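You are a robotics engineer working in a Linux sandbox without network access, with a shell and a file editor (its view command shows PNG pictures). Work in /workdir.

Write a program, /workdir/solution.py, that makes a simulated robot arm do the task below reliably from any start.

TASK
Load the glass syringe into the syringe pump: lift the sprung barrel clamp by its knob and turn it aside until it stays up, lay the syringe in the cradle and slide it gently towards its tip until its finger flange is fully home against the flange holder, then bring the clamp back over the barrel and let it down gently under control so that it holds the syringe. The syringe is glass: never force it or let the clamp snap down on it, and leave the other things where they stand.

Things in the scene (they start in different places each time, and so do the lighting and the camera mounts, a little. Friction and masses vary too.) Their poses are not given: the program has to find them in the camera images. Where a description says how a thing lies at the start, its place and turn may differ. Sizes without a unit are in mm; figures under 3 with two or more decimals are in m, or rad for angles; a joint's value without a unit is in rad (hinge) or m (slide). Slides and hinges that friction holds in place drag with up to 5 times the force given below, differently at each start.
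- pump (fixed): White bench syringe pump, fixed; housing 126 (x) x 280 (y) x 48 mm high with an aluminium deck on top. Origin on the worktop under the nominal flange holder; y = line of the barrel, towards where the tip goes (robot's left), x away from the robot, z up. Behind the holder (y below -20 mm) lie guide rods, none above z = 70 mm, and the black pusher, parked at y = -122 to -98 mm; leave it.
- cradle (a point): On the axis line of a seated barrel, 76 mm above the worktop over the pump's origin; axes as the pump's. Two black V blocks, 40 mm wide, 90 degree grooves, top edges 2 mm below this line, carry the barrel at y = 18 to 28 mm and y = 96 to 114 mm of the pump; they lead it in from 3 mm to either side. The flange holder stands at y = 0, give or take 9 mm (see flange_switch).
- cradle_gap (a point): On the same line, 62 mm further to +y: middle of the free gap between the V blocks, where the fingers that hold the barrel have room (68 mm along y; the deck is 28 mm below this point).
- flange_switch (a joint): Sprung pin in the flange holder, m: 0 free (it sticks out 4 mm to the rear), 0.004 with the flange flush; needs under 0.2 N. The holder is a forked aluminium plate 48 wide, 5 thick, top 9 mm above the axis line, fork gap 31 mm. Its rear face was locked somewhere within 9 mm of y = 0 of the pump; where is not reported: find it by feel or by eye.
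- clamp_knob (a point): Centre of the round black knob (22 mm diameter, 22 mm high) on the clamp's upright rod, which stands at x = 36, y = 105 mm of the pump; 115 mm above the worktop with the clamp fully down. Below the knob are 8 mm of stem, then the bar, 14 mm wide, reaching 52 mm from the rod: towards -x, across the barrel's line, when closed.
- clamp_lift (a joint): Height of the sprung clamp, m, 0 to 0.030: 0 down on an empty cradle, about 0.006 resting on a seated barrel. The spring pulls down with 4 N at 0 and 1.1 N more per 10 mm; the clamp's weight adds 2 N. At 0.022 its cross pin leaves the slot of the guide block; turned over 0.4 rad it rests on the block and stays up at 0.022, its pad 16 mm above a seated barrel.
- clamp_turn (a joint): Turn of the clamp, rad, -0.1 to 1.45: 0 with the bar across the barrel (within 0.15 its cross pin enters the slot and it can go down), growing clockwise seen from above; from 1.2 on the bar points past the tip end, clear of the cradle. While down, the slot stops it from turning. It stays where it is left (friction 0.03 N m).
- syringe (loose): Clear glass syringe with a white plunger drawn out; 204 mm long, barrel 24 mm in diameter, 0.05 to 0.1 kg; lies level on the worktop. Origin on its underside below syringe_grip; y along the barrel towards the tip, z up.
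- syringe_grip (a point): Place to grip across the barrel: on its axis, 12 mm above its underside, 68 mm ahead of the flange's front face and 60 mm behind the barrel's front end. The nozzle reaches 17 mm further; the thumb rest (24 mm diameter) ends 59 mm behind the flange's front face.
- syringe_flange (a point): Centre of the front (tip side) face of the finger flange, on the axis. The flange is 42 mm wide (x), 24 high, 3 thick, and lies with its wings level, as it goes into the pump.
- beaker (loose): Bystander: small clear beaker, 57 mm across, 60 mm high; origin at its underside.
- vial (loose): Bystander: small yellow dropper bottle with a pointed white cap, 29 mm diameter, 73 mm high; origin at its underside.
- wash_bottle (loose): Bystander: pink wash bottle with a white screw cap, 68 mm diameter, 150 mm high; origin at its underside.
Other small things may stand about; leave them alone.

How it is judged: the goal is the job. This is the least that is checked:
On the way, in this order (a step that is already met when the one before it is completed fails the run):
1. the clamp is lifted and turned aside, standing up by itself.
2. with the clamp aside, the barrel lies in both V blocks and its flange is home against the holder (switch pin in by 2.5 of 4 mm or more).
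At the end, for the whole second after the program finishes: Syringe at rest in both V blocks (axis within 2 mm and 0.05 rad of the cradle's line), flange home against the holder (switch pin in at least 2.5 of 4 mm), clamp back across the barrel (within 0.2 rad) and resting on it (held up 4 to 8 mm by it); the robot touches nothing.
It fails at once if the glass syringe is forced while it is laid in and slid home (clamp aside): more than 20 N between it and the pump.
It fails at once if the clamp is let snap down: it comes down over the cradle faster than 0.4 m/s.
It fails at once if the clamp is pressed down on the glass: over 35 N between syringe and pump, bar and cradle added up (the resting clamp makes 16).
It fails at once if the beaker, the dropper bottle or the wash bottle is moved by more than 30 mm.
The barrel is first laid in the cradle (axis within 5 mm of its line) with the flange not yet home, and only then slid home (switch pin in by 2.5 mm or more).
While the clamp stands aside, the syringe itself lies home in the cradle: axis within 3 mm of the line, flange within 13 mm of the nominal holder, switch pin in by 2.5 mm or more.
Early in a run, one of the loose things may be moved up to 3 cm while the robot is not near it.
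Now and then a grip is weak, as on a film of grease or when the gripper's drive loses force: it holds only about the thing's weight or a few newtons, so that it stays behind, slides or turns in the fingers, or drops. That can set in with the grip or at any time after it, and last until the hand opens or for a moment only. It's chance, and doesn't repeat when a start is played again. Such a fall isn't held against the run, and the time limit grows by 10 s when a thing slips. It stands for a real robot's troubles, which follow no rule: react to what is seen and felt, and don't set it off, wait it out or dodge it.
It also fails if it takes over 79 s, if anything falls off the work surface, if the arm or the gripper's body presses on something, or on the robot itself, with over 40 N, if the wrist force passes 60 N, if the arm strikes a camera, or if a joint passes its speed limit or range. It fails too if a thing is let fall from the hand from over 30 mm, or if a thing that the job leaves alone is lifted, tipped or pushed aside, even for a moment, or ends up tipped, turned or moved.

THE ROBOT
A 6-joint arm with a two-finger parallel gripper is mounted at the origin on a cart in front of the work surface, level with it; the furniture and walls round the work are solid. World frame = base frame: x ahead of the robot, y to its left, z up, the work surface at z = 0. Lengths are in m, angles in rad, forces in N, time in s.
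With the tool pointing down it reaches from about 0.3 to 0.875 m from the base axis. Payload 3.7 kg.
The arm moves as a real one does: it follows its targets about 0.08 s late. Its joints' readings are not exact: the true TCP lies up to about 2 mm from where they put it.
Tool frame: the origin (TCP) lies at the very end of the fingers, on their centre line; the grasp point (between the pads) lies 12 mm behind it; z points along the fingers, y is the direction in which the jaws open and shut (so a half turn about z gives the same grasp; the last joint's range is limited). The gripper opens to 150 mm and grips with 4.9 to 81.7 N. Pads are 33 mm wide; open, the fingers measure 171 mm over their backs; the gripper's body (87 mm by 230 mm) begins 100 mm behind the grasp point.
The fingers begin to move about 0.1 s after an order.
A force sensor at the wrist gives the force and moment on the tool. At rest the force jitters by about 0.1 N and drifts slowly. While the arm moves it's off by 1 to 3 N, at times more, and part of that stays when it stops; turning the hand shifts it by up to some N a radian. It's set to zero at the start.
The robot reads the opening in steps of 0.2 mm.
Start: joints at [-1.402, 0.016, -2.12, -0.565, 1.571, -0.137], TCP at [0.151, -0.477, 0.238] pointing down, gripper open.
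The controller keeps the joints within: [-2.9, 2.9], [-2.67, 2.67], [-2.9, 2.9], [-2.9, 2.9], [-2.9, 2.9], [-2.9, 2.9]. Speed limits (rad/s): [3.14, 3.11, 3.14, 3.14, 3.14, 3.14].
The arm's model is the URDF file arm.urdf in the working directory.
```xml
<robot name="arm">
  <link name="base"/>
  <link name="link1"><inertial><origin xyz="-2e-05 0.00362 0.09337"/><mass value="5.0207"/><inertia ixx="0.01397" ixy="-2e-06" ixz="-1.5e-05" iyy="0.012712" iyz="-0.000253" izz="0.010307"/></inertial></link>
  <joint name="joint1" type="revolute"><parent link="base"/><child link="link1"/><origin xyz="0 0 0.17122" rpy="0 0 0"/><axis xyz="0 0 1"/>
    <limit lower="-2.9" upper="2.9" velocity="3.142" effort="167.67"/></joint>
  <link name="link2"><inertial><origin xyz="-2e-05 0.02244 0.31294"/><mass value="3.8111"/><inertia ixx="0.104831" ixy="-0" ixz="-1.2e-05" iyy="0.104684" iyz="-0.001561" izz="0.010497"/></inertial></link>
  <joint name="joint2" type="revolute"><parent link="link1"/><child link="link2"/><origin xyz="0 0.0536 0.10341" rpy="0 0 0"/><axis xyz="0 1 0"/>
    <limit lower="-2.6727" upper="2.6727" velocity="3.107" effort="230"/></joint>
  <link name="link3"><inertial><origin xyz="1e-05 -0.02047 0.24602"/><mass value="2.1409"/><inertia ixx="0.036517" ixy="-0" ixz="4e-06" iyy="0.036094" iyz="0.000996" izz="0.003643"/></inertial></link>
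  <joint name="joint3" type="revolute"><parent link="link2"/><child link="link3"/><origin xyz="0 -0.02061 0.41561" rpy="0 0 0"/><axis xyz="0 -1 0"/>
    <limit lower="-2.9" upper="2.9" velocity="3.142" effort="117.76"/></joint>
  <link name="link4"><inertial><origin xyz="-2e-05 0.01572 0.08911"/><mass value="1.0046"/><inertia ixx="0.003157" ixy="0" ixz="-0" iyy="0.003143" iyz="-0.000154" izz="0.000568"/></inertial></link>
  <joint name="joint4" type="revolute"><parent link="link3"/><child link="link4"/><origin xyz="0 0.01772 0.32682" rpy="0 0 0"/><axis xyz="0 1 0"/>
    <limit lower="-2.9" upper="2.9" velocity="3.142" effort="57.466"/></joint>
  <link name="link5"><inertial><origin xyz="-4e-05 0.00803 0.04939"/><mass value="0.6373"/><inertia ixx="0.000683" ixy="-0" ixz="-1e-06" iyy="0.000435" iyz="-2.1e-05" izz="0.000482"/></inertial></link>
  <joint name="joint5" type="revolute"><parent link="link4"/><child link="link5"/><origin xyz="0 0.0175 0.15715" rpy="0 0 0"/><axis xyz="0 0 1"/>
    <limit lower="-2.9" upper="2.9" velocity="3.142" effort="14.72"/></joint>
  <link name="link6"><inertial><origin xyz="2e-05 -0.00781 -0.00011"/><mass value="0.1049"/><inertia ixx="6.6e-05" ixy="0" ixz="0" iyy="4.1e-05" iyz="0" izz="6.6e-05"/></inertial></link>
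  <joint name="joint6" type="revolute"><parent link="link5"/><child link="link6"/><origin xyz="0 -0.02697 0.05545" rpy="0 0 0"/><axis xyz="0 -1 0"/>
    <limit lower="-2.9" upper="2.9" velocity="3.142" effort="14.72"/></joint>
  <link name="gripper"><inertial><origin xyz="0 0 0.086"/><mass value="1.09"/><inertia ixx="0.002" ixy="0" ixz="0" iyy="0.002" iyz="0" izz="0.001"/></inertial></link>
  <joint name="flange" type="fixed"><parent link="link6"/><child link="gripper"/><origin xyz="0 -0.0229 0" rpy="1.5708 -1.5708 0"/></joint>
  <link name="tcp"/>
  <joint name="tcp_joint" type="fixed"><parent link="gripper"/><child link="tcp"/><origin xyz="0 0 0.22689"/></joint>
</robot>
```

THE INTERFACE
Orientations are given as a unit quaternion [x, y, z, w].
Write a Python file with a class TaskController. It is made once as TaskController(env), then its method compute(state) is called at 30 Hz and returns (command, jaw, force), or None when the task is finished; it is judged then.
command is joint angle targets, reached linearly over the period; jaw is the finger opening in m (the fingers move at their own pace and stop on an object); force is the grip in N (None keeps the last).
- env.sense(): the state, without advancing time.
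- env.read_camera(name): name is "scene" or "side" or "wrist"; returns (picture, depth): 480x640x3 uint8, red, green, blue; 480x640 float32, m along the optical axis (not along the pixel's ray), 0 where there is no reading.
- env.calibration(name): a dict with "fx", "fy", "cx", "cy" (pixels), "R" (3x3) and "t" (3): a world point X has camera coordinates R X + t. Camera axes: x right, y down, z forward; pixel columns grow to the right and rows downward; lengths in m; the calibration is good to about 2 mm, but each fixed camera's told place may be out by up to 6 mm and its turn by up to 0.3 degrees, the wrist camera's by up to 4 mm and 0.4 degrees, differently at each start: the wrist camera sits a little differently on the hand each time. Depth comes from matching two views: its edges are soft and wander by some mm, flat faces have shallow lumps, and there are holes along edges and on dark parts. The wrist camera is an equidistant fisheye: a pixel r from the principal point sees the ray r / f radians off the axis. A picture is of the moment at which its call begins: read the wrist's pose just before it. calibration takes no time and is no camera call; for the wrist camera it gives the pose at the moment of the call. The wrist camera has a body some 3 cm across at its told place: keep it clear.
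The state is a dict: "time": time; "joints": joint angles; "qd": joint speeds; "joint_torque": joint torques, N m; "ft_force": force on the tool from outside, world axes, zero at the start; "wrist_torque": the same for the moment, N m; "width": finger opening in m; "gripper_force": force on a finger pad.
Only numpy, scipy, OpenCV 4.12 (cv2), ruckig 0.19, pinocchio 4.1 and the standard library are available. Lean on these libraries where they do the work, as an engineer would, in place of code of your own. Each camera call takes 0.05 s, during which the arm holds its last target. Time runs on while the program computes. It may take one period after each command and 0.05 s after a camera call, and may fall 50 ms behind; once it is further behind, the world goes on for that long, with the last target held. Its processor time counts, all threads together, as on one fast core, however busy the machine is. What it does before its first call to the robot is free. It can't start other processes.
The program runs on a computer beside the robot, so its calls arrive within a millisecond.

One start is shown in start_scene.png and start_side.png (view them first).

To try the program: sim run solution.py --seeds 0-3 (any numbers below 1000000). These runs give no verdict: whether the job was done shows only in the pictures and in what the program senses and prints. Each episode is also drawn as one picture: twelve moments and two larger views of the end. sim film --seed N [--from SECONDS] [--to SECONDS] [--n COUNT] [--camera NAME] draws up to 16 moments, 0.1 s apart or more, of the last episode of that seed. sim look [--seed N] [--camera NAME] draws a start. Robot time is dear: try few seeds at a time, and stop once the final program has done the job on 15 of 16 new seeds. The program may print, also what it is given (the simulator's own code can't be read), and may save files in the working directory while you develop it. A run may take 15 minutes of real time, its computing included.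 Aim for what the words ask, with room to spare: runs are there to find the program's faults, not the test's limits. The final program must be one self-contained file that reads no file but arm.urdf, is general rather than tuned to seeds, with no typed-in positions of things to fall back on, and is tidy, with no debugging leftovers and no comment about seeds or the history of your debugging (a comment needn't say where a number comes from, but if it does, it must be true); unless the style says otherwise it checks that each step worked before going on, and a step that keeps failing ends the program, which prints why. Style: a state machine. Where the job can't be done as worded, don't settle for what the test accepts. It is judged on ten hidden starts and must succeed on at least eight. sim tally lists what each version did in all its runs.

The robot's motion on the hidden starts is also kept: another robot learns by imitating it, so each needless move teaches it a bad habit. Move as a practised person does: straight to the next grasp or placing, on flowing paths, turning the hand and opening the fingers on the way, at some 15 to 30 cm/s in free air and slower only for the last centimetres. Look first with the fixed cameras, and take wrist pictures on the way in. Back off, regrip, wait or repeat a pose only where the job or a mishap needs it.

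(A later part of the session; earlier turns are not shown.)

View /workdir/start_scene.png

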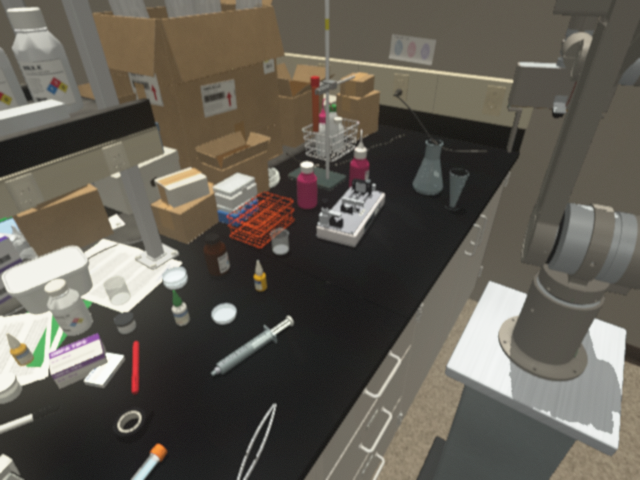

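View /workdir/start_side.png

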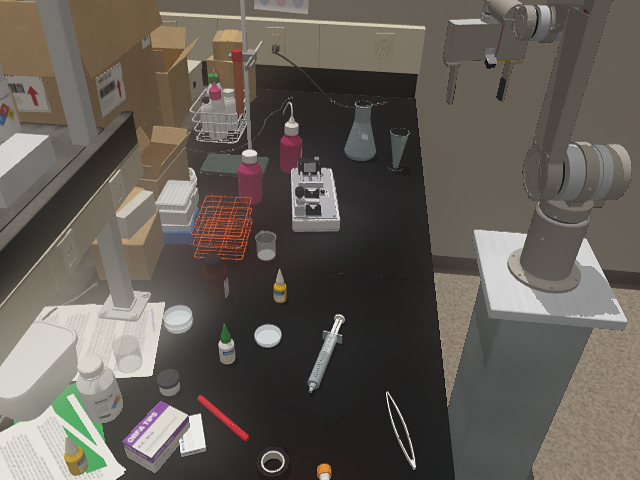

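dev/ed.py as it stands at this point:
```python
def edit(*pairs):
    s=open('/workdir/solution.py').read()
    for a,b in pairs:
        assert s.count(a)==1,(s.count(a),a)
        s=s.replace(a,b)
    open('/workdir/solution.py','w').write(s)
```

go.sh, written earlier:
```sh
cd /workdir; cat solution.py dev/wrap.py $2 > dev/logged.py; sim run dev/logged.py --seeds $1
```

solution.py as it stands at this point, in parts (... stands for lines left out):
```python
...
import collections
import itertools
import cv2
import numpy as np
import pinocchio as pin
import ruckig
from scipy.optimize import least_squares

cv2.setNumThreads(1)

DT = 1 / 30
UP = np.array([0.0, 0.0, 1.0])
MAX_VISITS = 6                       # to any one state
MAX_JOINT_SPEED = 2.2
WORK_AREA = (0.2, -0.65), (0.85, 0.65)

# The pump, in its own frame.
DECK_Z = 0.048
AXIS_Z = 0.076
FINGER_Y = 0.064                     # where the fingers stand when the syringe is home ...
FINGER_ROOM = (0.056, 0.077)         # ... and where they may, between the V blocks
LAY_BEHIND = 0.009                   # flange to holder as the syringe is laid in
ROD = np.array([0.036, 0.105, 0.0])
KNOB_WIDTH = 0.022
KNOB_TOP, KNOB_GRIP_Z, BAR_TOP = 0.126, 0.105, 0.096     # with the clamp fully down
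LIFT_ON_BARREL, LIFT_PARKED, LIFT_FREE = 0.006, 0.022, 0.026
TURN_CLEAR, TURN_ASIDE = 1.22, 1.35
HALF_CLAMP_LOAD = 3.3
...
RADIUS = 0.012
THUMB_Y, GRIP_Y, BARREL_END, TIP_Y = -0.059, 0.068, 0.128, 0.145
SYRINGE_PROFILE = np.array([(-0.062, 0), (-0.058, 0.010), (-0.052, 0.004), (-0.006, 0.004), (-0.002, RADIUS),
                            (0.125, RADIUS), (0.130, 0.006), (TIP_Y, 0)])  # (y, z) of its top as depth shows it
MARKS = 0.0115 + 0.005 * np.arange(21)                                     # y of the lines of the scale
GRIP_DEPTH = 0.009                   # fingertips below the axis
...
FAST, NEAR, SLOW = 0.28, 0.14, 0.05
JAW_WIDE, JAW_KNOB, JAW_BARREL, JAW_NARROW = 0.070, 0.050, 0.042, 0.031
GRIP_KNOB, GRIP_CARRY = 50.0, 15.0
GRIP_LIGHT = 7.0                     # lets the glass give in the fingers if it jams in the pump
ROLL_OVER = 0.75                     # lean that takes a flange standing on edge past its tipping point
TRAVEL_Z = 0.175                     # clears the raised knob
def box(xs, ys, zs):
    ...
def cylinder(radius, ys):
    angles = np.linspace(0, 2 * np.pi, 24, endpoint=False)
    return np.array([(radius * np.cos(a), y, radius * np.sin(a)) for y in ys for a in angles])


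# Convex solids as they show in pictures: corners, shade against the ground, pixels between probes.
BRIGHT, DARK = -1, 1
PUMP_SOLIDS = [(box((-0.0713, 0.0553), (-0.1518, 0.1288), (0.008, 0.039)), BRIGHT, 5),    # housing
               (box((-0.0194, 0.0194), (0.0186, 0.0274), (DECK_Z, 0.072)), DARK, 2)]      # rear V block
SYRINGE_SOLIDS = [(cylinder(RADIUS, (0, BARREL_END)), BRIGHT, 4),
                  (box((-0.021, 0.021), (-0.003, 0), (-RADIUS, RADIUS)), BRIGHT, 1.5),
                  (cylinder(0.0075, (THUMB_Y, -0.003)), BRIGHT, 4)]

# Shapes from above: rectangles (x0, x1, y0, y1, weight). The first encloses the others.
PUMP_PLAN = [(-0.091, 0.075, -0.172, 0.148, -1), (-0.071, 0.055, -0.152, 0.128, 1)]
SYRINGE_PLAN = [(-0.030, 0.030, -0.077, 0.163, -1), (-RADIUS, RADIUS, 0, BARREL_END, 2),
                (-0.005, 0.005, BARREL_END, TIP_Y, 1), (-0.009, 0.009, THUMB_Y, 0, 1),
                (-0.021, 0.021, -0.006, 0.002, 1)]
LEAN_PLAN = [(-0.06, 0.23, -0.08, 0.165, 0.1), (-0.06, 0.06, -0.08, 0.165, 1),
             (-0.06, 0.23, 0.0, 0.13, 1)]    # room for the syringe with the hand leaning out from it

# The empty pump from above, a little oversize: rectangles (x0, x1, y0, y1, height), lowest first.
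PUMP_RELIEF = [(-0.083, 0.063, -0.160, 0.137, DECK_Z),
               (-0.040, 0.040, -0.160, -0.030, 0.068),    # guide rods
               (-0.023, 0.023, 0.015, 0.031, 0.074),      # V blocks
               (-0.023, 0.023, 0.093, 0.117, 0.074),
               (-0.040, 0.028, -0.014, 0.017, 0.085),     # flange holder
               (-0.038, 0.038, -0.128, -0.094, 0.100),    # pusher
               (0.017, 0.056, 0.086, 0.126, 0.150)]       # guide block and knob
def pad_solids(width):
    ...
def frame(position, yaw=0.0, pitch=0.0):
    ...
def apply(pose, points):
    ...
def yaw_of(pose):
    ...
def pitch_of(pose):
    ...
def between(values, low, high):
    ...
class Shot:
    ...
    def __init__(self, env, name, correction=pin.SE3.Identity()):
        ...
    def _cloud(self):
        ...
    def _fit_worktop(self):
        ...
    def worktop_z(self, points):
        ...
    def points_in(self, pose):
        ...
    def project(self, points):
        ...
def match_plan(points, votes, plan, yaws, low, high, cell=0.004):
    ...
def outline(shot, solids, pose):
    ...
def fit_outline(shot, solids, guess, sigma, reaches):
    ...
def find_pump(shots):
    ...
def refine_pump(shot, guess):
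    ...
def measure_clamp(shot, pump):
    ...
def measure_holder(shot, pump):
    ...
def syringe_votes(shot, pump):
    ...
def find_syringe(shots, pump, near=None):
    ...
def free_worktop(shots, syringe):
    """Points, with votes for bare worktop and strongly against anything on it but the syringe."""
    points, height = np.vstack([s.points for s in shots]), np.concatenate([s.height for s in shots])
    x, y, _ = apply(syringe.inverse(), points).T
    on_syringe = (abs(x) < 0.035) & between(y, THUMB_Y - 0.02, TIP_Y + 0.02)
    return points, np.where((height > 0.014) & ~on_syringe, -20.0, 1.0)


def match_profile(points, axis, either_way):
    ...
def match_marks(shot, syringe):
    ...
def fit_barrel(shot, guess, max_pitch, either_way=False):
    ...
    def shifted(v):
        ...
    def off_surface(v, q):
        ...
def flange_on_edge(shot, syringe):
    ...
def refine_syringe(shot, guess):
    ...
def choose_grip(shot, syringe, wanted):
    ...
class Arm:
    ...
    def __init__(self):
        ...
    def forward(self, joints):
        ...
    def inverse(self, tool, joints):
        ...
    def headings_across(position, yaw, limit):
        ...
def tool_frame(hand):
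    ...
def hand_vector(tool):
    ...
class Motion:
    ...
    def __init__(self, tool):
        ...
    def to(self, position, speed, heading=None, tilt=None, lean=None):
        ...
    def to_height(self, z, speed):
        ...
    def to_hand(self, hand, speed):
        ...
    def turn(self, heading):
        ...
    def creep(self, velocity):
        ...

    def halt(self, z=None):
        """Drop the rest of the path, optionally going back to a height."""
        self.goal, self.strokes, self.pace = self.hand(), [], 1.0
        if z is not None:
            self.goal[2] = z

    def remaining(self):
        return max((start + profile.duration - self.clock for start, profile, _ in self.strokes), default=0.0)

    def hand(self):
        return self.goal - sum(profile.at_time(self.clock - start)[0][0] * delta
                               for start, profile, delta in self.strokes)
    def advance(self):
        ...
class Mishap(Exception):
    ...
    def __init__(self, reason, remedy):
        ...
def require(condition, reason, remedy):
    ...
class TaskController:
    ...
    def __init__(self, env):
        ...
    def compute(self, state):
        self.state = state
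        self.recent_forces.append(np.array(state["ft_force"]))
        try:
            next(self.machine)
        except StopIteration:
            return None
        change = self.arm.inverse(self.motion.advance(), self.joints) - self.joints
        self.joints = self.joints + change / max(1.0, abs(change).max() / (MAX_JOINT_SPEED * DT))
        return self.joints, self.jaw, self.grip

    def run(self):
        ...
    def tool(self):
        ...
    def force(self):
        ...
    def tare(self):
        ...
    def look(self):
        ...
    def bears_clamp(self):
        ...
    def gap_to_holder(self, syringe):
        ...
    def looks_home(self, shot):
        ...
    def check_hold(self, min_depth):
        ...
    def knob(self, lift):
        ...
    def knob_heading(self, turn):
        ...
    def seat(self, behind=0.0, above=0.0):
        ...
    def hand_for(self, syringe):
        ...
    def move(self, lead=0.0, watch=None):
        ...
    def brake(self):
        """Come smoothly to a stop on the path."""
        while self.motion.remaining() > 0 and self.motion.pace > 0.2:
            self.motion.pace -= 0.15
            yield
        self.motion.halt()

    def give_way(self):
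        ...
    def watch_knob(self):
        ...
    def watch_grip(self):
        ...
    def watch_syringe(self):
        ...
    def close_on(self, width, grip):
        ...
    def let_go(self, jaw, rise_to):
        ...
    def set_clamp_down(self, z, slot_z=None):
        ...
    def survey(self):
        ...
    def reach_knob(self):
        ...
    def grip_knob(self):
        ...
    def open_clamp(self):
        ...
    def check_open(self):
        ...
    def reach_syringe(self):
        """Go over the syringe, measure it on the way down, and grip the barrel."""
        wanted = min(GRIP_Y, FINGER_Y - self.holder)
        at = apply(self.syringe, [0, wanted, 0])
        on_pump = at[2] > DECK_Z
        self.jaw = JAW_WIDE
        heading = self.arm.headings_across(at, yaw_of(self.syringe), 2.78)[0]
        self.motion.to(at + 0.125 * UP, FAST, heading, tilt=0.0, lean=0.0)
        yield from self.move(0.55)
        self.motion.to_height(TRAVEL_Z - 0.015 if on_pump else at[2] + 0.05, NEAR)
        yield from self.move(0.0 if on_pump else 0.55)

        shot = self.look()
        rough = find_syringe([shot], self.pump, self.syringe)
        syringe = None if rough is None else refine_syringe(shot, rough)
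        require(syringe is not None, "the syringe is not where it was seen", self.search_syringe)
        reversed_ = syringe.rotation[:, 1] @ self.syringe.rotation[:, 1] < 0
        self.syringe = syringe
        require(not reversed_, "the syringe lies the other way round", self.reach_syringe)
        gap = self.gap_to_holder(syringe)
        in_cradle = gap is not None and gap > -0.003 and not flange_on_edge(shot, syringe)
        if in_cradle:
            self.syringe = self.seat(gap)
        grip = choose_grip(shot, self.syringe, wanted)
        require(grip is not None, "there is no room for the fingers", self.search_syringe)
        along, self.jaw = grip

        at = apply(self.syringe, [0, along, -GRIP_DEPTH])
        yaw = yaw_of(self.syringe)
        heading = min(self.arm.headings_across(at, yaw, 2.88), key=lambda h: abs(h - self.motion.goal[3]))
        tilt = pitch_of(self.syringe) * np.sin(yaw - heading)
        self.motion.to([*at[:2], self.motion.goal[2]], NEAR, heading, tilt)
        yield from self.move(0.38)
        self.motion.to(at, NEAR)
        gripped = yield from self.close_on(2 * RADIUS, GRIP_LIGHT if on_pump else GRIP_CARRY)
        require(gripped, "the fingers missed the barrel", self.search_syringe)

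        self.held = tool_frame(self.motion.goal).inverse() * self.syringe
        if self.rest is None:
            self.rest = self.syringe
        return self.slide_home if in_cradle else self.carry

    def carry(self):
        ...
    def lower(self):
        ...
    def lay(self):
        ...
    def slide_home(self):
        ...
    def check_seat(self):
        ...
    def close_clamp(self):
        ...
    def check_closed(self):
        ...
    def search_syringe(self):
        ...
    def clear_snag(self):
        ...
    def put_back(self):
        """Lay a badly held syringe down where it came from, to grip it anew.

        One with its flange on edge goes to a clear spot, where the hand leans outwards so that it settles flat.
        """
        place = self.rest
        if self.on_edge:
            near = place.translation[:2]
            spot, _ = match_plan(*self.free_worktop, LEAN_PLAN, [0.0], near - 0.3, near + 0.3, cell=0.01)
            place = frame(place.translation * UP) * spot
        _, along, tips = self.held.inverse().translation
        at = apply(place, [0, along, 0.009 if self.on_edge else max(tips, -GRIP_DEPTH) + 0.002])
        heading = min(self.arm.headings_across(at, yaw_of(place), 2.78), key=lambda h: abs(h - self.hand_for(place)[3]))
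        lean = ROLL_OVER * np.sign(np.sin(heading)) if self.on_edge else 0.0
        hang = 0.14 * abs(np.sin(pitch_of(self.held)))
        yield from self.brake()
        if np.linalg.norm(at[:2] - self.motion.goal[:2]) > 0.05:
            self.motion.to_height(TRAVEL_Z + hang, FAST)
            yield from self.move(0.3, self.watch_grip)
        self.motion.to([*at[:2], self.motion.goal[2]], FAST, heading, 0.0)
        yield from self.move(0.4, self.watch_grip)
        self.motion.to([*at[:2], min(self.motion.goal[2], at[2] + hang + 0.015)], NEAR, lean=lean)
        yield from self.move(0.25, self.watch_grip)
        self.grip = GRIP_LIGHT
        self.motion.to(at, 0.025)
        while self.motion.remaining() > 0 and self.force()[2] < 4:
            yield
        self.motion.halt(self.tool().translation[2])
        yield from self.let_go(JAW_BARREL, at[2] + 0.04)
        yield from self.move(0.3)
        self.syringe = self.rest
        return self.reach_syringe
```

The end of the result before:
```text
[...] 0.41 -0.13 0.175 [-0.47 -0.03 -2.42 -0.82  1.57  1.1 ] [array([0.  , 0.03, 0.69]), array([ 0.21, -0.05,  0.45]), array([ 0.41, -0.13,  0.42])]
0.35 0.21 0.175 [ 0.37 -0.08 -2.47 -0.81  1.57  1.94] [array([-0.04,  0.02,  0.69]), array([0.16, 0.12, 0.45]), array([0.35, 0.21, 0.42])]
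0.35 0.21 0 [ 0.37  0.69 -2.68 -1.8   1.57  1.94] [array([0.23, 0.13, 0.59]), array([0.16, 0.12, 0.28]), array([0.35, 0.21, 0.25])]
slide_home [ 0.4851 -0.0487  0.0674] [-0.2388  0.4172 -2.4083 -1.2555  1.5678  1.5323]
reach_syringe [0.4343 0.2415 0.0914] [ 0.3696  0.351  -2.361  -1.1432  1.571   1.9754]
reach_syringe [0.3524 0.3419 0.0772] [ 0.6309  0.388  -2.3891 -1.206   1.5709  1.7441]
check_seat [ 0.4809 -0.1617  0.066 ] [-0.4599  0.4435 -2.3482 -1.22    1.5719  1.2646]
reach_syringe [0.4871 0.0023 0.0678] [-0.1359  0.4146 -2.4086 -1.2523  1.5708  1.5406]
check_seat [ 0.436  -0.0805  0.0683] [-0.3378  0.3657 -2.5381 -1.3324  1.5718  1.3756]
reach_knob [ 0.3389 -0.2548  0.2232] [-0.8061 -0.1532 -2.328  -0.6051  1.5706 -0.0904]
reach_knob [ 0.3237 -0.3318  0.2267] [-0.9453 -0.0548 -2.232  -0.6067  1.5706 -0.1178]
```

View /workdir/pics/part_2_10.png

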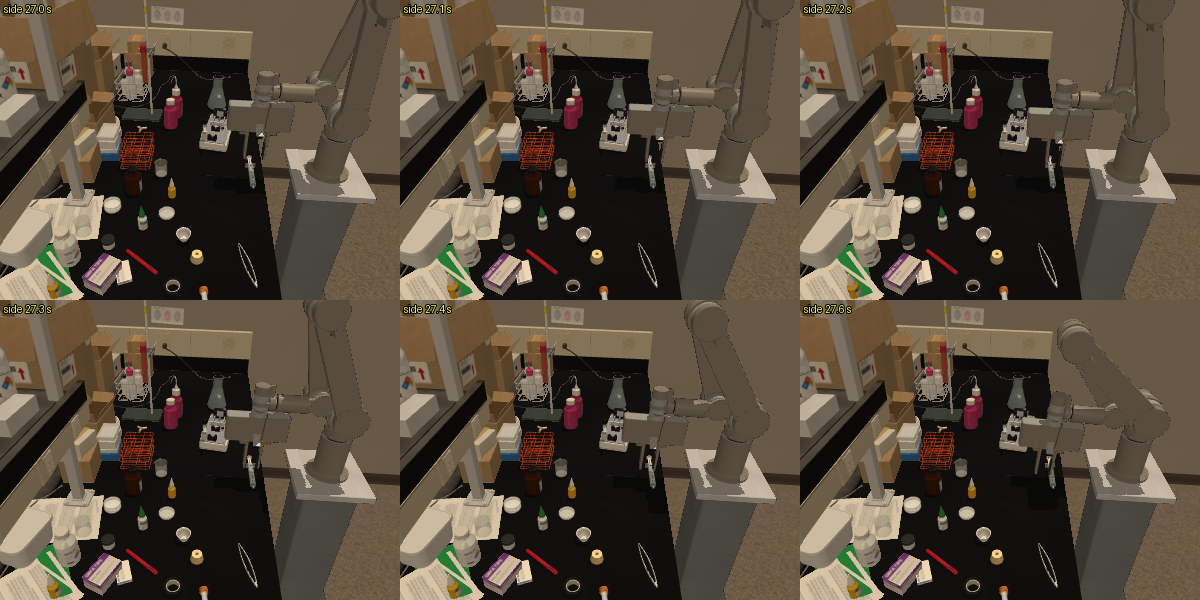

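```bash
cd /workdir/dev; python - <<'E'
from ed import edit
edit(("        self.syringe = self.rest\n","        self.syringe = place\n"),
("[(-0.06, 0.23, -0.08, 0.165, 0.1), (-0.06, 0.06,","[(-0.09, 0.23, -0.08, 0.165, 0.1), (-0.09, 0.06,"),
("(-0.06, 0.23, 0.0, 0.13, 1)","(-0.09, 0.23, 0.0, 0.13, 1)"),
('''    return points, np.where((height > 0.014) & ~on_syringe, -20.0, 1.0)''','''    by_base = np.hypot(points[:, 0], points[:, 1]) < MIN_REACH - 0.04
    return points, np.where(((height > 0.014) & ~on_syringe) | by_base, -20.0, 1.0)'''),
("MAX_JOINT_SPEED = 2.2\n","MAX_JOINT_SPEED = 1.5                # the path is slowed where a joint would pass this\nMIN_REACH = 0.36                     # nearer the base, joint 3 cannot bring the hand down to the worktop\n"),
('''        change = self.arm.inverse(self.motion.advance(), self.joints) - self.joints
        self.joints = self.joints + change / max(1.0, abs(change).max() / (MAX_JOINT_SPEED * DT))
''','''        joints = self.arm.inverse(self.motion.advance(), self.joints)
        self.motion.throttle(abs(joints - self.joints).max() / (MAX_JOINT_SPEED * DT))
        self.joints = joints
'''),
("    def remaining(self):",'''    def throttle(self, load):
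        """Adapt the pace to the share of the allowed joint speed that the last period used."""
        self.pace = min(1.0, self.pace / max(load, 0.9))

    def remaining(self):'''),
("self.motion.pace -= 0.15","self.motion.pace -= 0.2"),
("        on_pump = at[2] > DECK_Z\n","        require(np.hypot(*at[:2]) > MIN_REACH, \"the syringe lies too near the base\", self.search_syringe)\n        on_pump = at[2] > DECK_Z\n"))
E
cd ..; sed -i "s/^55881:.*/55881:[('carry',1.75,.03,.4)],55550:[('carry',2.5,.03,.4)],55364:[('carry',1.3,.03,.4)]}/" dev/inj.py; bash dev/go.sh 10,13,14,15 dev/inj.py
```

```text
seed 10: ran (42.1 s, 0.28 s of it while the program computed)
  peaks (forces smoothed over 0.04 s; joint_speed as a share of its limit): {'wrist_N': 13.24, 'joint_speed': 0.44}
  printed:
    14.1 s, lay: the syringe stopped above the V blocks
    14.8 s, check_seat: the syringe is not home
    17.7 s: the syringe has shifted in the fingers
    17.7 s, carry: the flange stands on edge
    34.2 s, close_clamp: the knob slipped
    35.1 s, check_closed: the clamp is not resting on the barrel
    The syringe is loaded and clamped.
    survey@0.0(0.0N) reach_knob@0.4(3.0N) grip_knob@2.8(1.8N) open_clamp@4.1(10.1N) check_open@6.8(4.7N) reach_syringe@7.4(3.3N) carry@10.5(4.1N) lower@12.8(2.8N) lay@13.8(2.1N) [ 0.2 -9.2  5.5] clear_snag@14.1(11.3N) check_seat@14.1(15.3N) reach_syringe@14.8(3.7N) carry@17.0(3.4N) put_back@17.7(17.0N) reach_syringe@23.2(2.5N) carry@26.2(4.0N) lower@28.6(3.7N) lay@29.7(1.2N) [ 0.  -9.   0.5] slide_home@30.8(3.8N) [ 0.1 -1.2  0.5] check_seat@31.7(6.4N) grip_knob@32.4(6.7N) close_clamp@33.9(7.1N) check_closed@34.2(2.5N) grip_knob@35.1(6.1N) close_clamp@36.3(10.2N) check_closed@39.8(3.1N) @40.7(0.8N)
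    clamp 0.0054 -0.019 holder 0.0015 syr [0.5295 0.1575 0.0117] -0.04 pump [ 0.4707 -0.2255 -0.0002] -0.15
    data/r_53403.pkl
seed 13: ran (32.62 s, 0.44 s of it while the program computed)
  peaks (forces smoothed over 0.04 s; joint_speed as a share of its limit): {'wrist_N': 10.98, 'joint_speed': 0.49}
  printed:
    12.9 s, lower: the syringe slipped out
    17.9 s: the syringe has shifted in the fingers
    The syringe is loaded and clamped.
    survey@0.0(0.0N) reach_knob@0.4(3.9N) grip_knob@3.2(2.2N) open_clamp@4.4(10.6N) check_open@7.0(6.1N) reach_syringe@7.6(4.0N) carry@10.5(3.9N) lower@12.6(2.1N) search_syringe@12.9(2.7N) reach_syringe@14.0(2.2N) carry@17.3(3.4N) lower@19.1(3.6N) lay@20.2(1.8N) [ 0.1 -9.  -0.5] slide_home@21.7(3.0N) [ 0.2  0.5 -0.5] check_seat@22.9(5.4N) grip_knob@23.6(4.0N) close_clamp@27.1(13.2N) check_closed@30.3(3.3N) @31.3(0.5N)
    clamp 0.0050 0.048 holder -0.0066 syr [0.5024 0.2823 0.0127] 0.21 pump [ 0.4809 -0.0559  0.0009] -0.11
    data/r_55881.pkl
seed 14: ran (31.97 s, 0.46 s of it while the program computed)
  peaks (forces smoothed over 0.04 s; joint_speed as a share of its limit): {'wrist_N': 9.78, 'joint_speed': 0.49}
  printed:
    14.6 s, lower: the syringe slipped out
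    The syringe is loaded and clamped.
    survey@0.0(0.0N) reach_knob@0.4(2.9N) grip_knob@3.2(2.9N) open_clamp@4.4(10.1N) check_open@7.3(5.2N) reach_syringe@7.9(3.0N) carry@11.5(4.1N) lower@14.3(2.4N) search_syringe@14.6(2.9N) reach_syringe@15.7(3.1N) carry@18.7(4.2N) lower@20.4(5.0N) lay@21.4(1.7N) [ 0.1 -9.1  0. ] slide_home@22.7(4.4N) [-0.   0.4  0.3] check_seat@24.0(4.9N) grip_knob@24.6(2.6N) close_clamp@26.1(11.2N) check_closed@29.7(4.0N) @30.6(0.5N)
    clamp 0.0052 -0.082 holder 0.0028 syr [0.5638 0.3447 0.0128] -0.01 pump [ 0.6063 -0.2027  0.0011] 0.16
    data/r_55550.pkl
seed 15: ran (30.27 s, 1.54 s of it while the program computed)
  peaks (forces smoothed over 0.04 s; joint_speed as a share of its limit): {'wrist_N': 8.94, 'joint_speed': 0.44}
  printed:
    12.4 s, lower: the syringe slipped out
    16.7 s, reach_syringe: the syringe is not where it was seen
    19.4 s, reach_syringe: the syringe is not where it was seen
    22.0 s, reach_syringe: the syringe is not where it was seen
    24.6 s, reach_syringe: the syringe is not where it was seen
    27.3 s, reach_syringe: the syringe is not where it was seen
    Giving up at reach_syringe: the syringe is not where it was seen.
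    survey@0.0(0.0N) reach_knob@0.4(3.4N) grip_knob@3.1(4.2N) open_clamp@4.4(11.1N) check_open@7.1(4.3N) reach_syringe@7.7(2.6N) carry@10.4(3.3N) lower@12.2(2.8N) search_syringe@12.4(3.5N) reach_syringe@13.3(5.0N) search_syringe@16.7(2.5N) reach_syringe@18.0(4.9N) search_syringe@19.4(1.8N) reach_syringe@20.6(3.1N) search_syringe@22.0(2.7N) reach_syringe@23.3(3.1N) search_syringe@24.6(2.4N) reach_syringe@25.9(3.0N) search_syringe@27.3(3.2N) @28.6(0.4N)
    clamp 0.0219 1.385 holder 0.0019 syr [0.5385 0.1819 0.0114] 0.35 pump [ 0.4734 -0.1049 -0.0007] -0.20
    data/r_55364.pkl
seed 10 drawn, picture: /workdir/pics/film_39_10.png
seed 13 drawn, picture: /workdir/pics/film_39_13.png
seed 14 drawn, picture: /workdir/pics/film_39_14.png
seed 15 drawn, picture: /workdir/pics/film_39_15.png
4 run
```

```bash
cd /workdir/dev; python show.py 53403 21.9 22.9; python show.py 53403 13.95 14.4; python show.py 55881; cp ../a.png ../c.png; python show.py 55364
```

View /workdir/a.png

View /workdir/c.png

```text
put_back 21.92 [374.46 281.59  33.62] [374.46 281.72  37.08] [-0.02 -0.58 -0.14] 0.0239 7.0
put_back 21.95 [374.46 281.59  32.79] [374.56 281.76  36.32] [ 0.29 -0.61 -0.23] 0.0239 7.0
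put_back 21.98 [374.46 281.59  31.96] [374.58 281.77  35.48] [-0.52 -0.48 -0.28] 0.0239 7.0
put_back 22.02 [374.46 281.59  31.13] [374.55 281.77  34.59] [ 0.26 -0.26 -0.99] 0.0239 7.0
put_back 22.05 [374.46 281.59  30.3 ] [374.5  281.75  33.66] [-0.37 -0.48 -0.64] 0.0239 7.0
put_back 22.08 [374.46 281.59  29.47] [374.45 281.73  32.71] [-0.46 -0.32 -0.54] 0.0239 7.0
put_back 22.12 [374.46 281.59  28.64] [374.41 281.72  31.77] [-0.01 -0.4  -0.33] 0.0239 7.0
put_back 22.15 [374.46 281.59  27.81] [374.39 281.69  30.84] [ 0.1  -0.3  -0.53] 0.0239 7.0
put_back 22.18 [374.46 281.59  26.98] [374.39 281.65  29.92] [ 0.48 -0.28 -0.6 ] 0.0239 7.0
put_back 22.22 [374.46 281.59  26.15] [374.4  281.63  29.02] [-0.24 -0.08 -0.62] 0.0239 7.0
put_back 22.25 [374.46 281.59  25.32] [374.4  281.61  28.13] [ 0.08 -0.23 -0.17] 0.0239 7.0
put_back 22.28 [374.46 281.59  24.49] [374.41 281.59  27.26] [ 0.64 -0.3  -0.2 ] 0.0239 7.0
put_back 22.32 [374.46 281.59  23.66] [374.43 281.58  26.4 ] [ 0.13 -0.03  0.11] 0.0239 7.0
put_back 22.35 [374.46 281.59  22.83] [374.43 281.58  25.55] [-0.07  0.02  0.36] 0.0239 7.0
put_back 22.38 [374.46 281.59  22.02] [374.44 281.57  24.7 ] [-0.3   0.16 -0.1 ] 0.0239 7.0
put_back 22.42 [374.46 281.59  21.33] [374.44 281.57  23.85] [ 0.06 -0.02 -0.46] 0.0239 7.0
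put_back 22.45 [374.46 281.59  20.9 ] [374.44 281.57  23.02] [ 0.03 -0.4  -0.66] 0.0239 7.0
put_back 22.48 [374.46 281.59  20.75] [374.43 281.56  22.21] [ 0.35 -0.26 -0.69] 0.0239 7.0
put_back 22.52 [374.46 281.59  20.73] [374.37 281.53  21.49] [ 0.26 -0.35 -0.98] 0.0239 7.0
put_back 22.55 [374.46 281.59  20.95] [374.27 281.5   20.95] [ 0.06 -0.21 -1.14] 0.0239 7.0
put_back 22.58 [374.46 281.59  20.95] [374.18 281.47  20.63] [-0.02 -0.21 -1.14] 0.0239 7.0
put_back 22.62 [374.46 281.59  20.95] [374.14 281.45  20.54] [-0.24 -0.03 -0.71] 0.0239 7.0
put_back 22.65 [374.46 281.59  20.95] [374.16 281.47  20.56] [ 0.23 -0.13 -0.36] 0.0239 7.0
put_back 22.68 [374.46 281.59  20.95] [374.16 281.49  20.56] [ 0.01 -0.12 -0.61] 0.0258 0.4
put_back 22.72 [374.47 281.59  20.97] [374.15 281.49  20.56] [-0.15  0.03 -0.29] 0.0298 0.2
put_back 22.75 [374.59 281.59  21.1 ] [374.16 281.5   20.56] [ 0.06 -0.01  0.19] 0.0348 0.0
put_back 22.78 [374.91 281.59  21.44] [374.15 281.49  20.56] [-0.18 -0.18  0.03] 0.0385 0.0
put_back 22.82 [375.53 281.59  22.11] [373.94 281.53  20.62] [-7.41 -2.61 15.06] 0.0401 7.7
put_back 22.85 [376.56 281.59  23.21] [373.77 281.54  20.79] [-5.4  -2.25 15.53] 0.0406 7.7
put_back 22.88 [378.08 281.59  24.84] [373.66 281.54  21.08] [-4.72 -0.79  9.85] 0.0412 5.1
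lay 13.97 [ 479.14 -171.15   71.36] [ 479.27 -171.33   73.08] [-0.48 -0.04 -0.27] 0.0299 0.0
lay 14.00 [ 479.14 -171.15   70.96] [ 479.25 -171.32   72.58] [ 0.01  0.29 -0.39] 0.028 0.0
lay 14.03 [ 479.14 -171.15   70.56] [ 479.32 -171.34   72.24] [ 1.16 -1.13 -1.4 ] 0.024 1.9
clear_snag 14.07 [ 479.14 -171.15   73.11] [ 479.54 -171.46   72.11] [-6.45  3.04  8.82] 0.0239 7.0
check_seat 14.10 [ 479.14 -171.15   73.11] [ 479.52 -171.47   71.9 ] [-6.67  3.02 13.38] 0.0239 7.0
check_seat 14.18 [ 479.14 -171.15   73.11] [ 479.16 -171.28   72.4 ] [ 0.69 -0.48 -0.48] 0.0239 7.0
check_seat 14.22 [ 479.14 -171.15   73.11] [ 478.99 -171.19   72.61] [ 0.23 -0.07 -0.64] 0.0239 7.0
check_seat 14.25 [ 479.14 -171.15   73.11] [ 478.89 -171.14   72.73] [ 0.45 -0.1  -0.38] 0.0239 7.0
check_seat 14.28 [ 479.14 -171.15   73.11] [ 478.85 -171.12   72.76] [0.15 0.26 0.24] 0.0258 0.0
check_seat 14.32 [ 479.14 -171.15   73.13] [ 478.82 -171.11   72.75] [-0.05  0.28  0.16] 0.0298 0.0
check_seat 14.35 [ 479.14 -171.15   73.3 ] [ 478.82 -171.1    72.73] [-0.09  0.08 -0.04] 0.0348 0.0
check_seat 14.38 [ 479.14 -171.15   73.77] [ 478.82 -171.11   72.72] [-0.14  0.26  0.13] 0.0401 0.0
```

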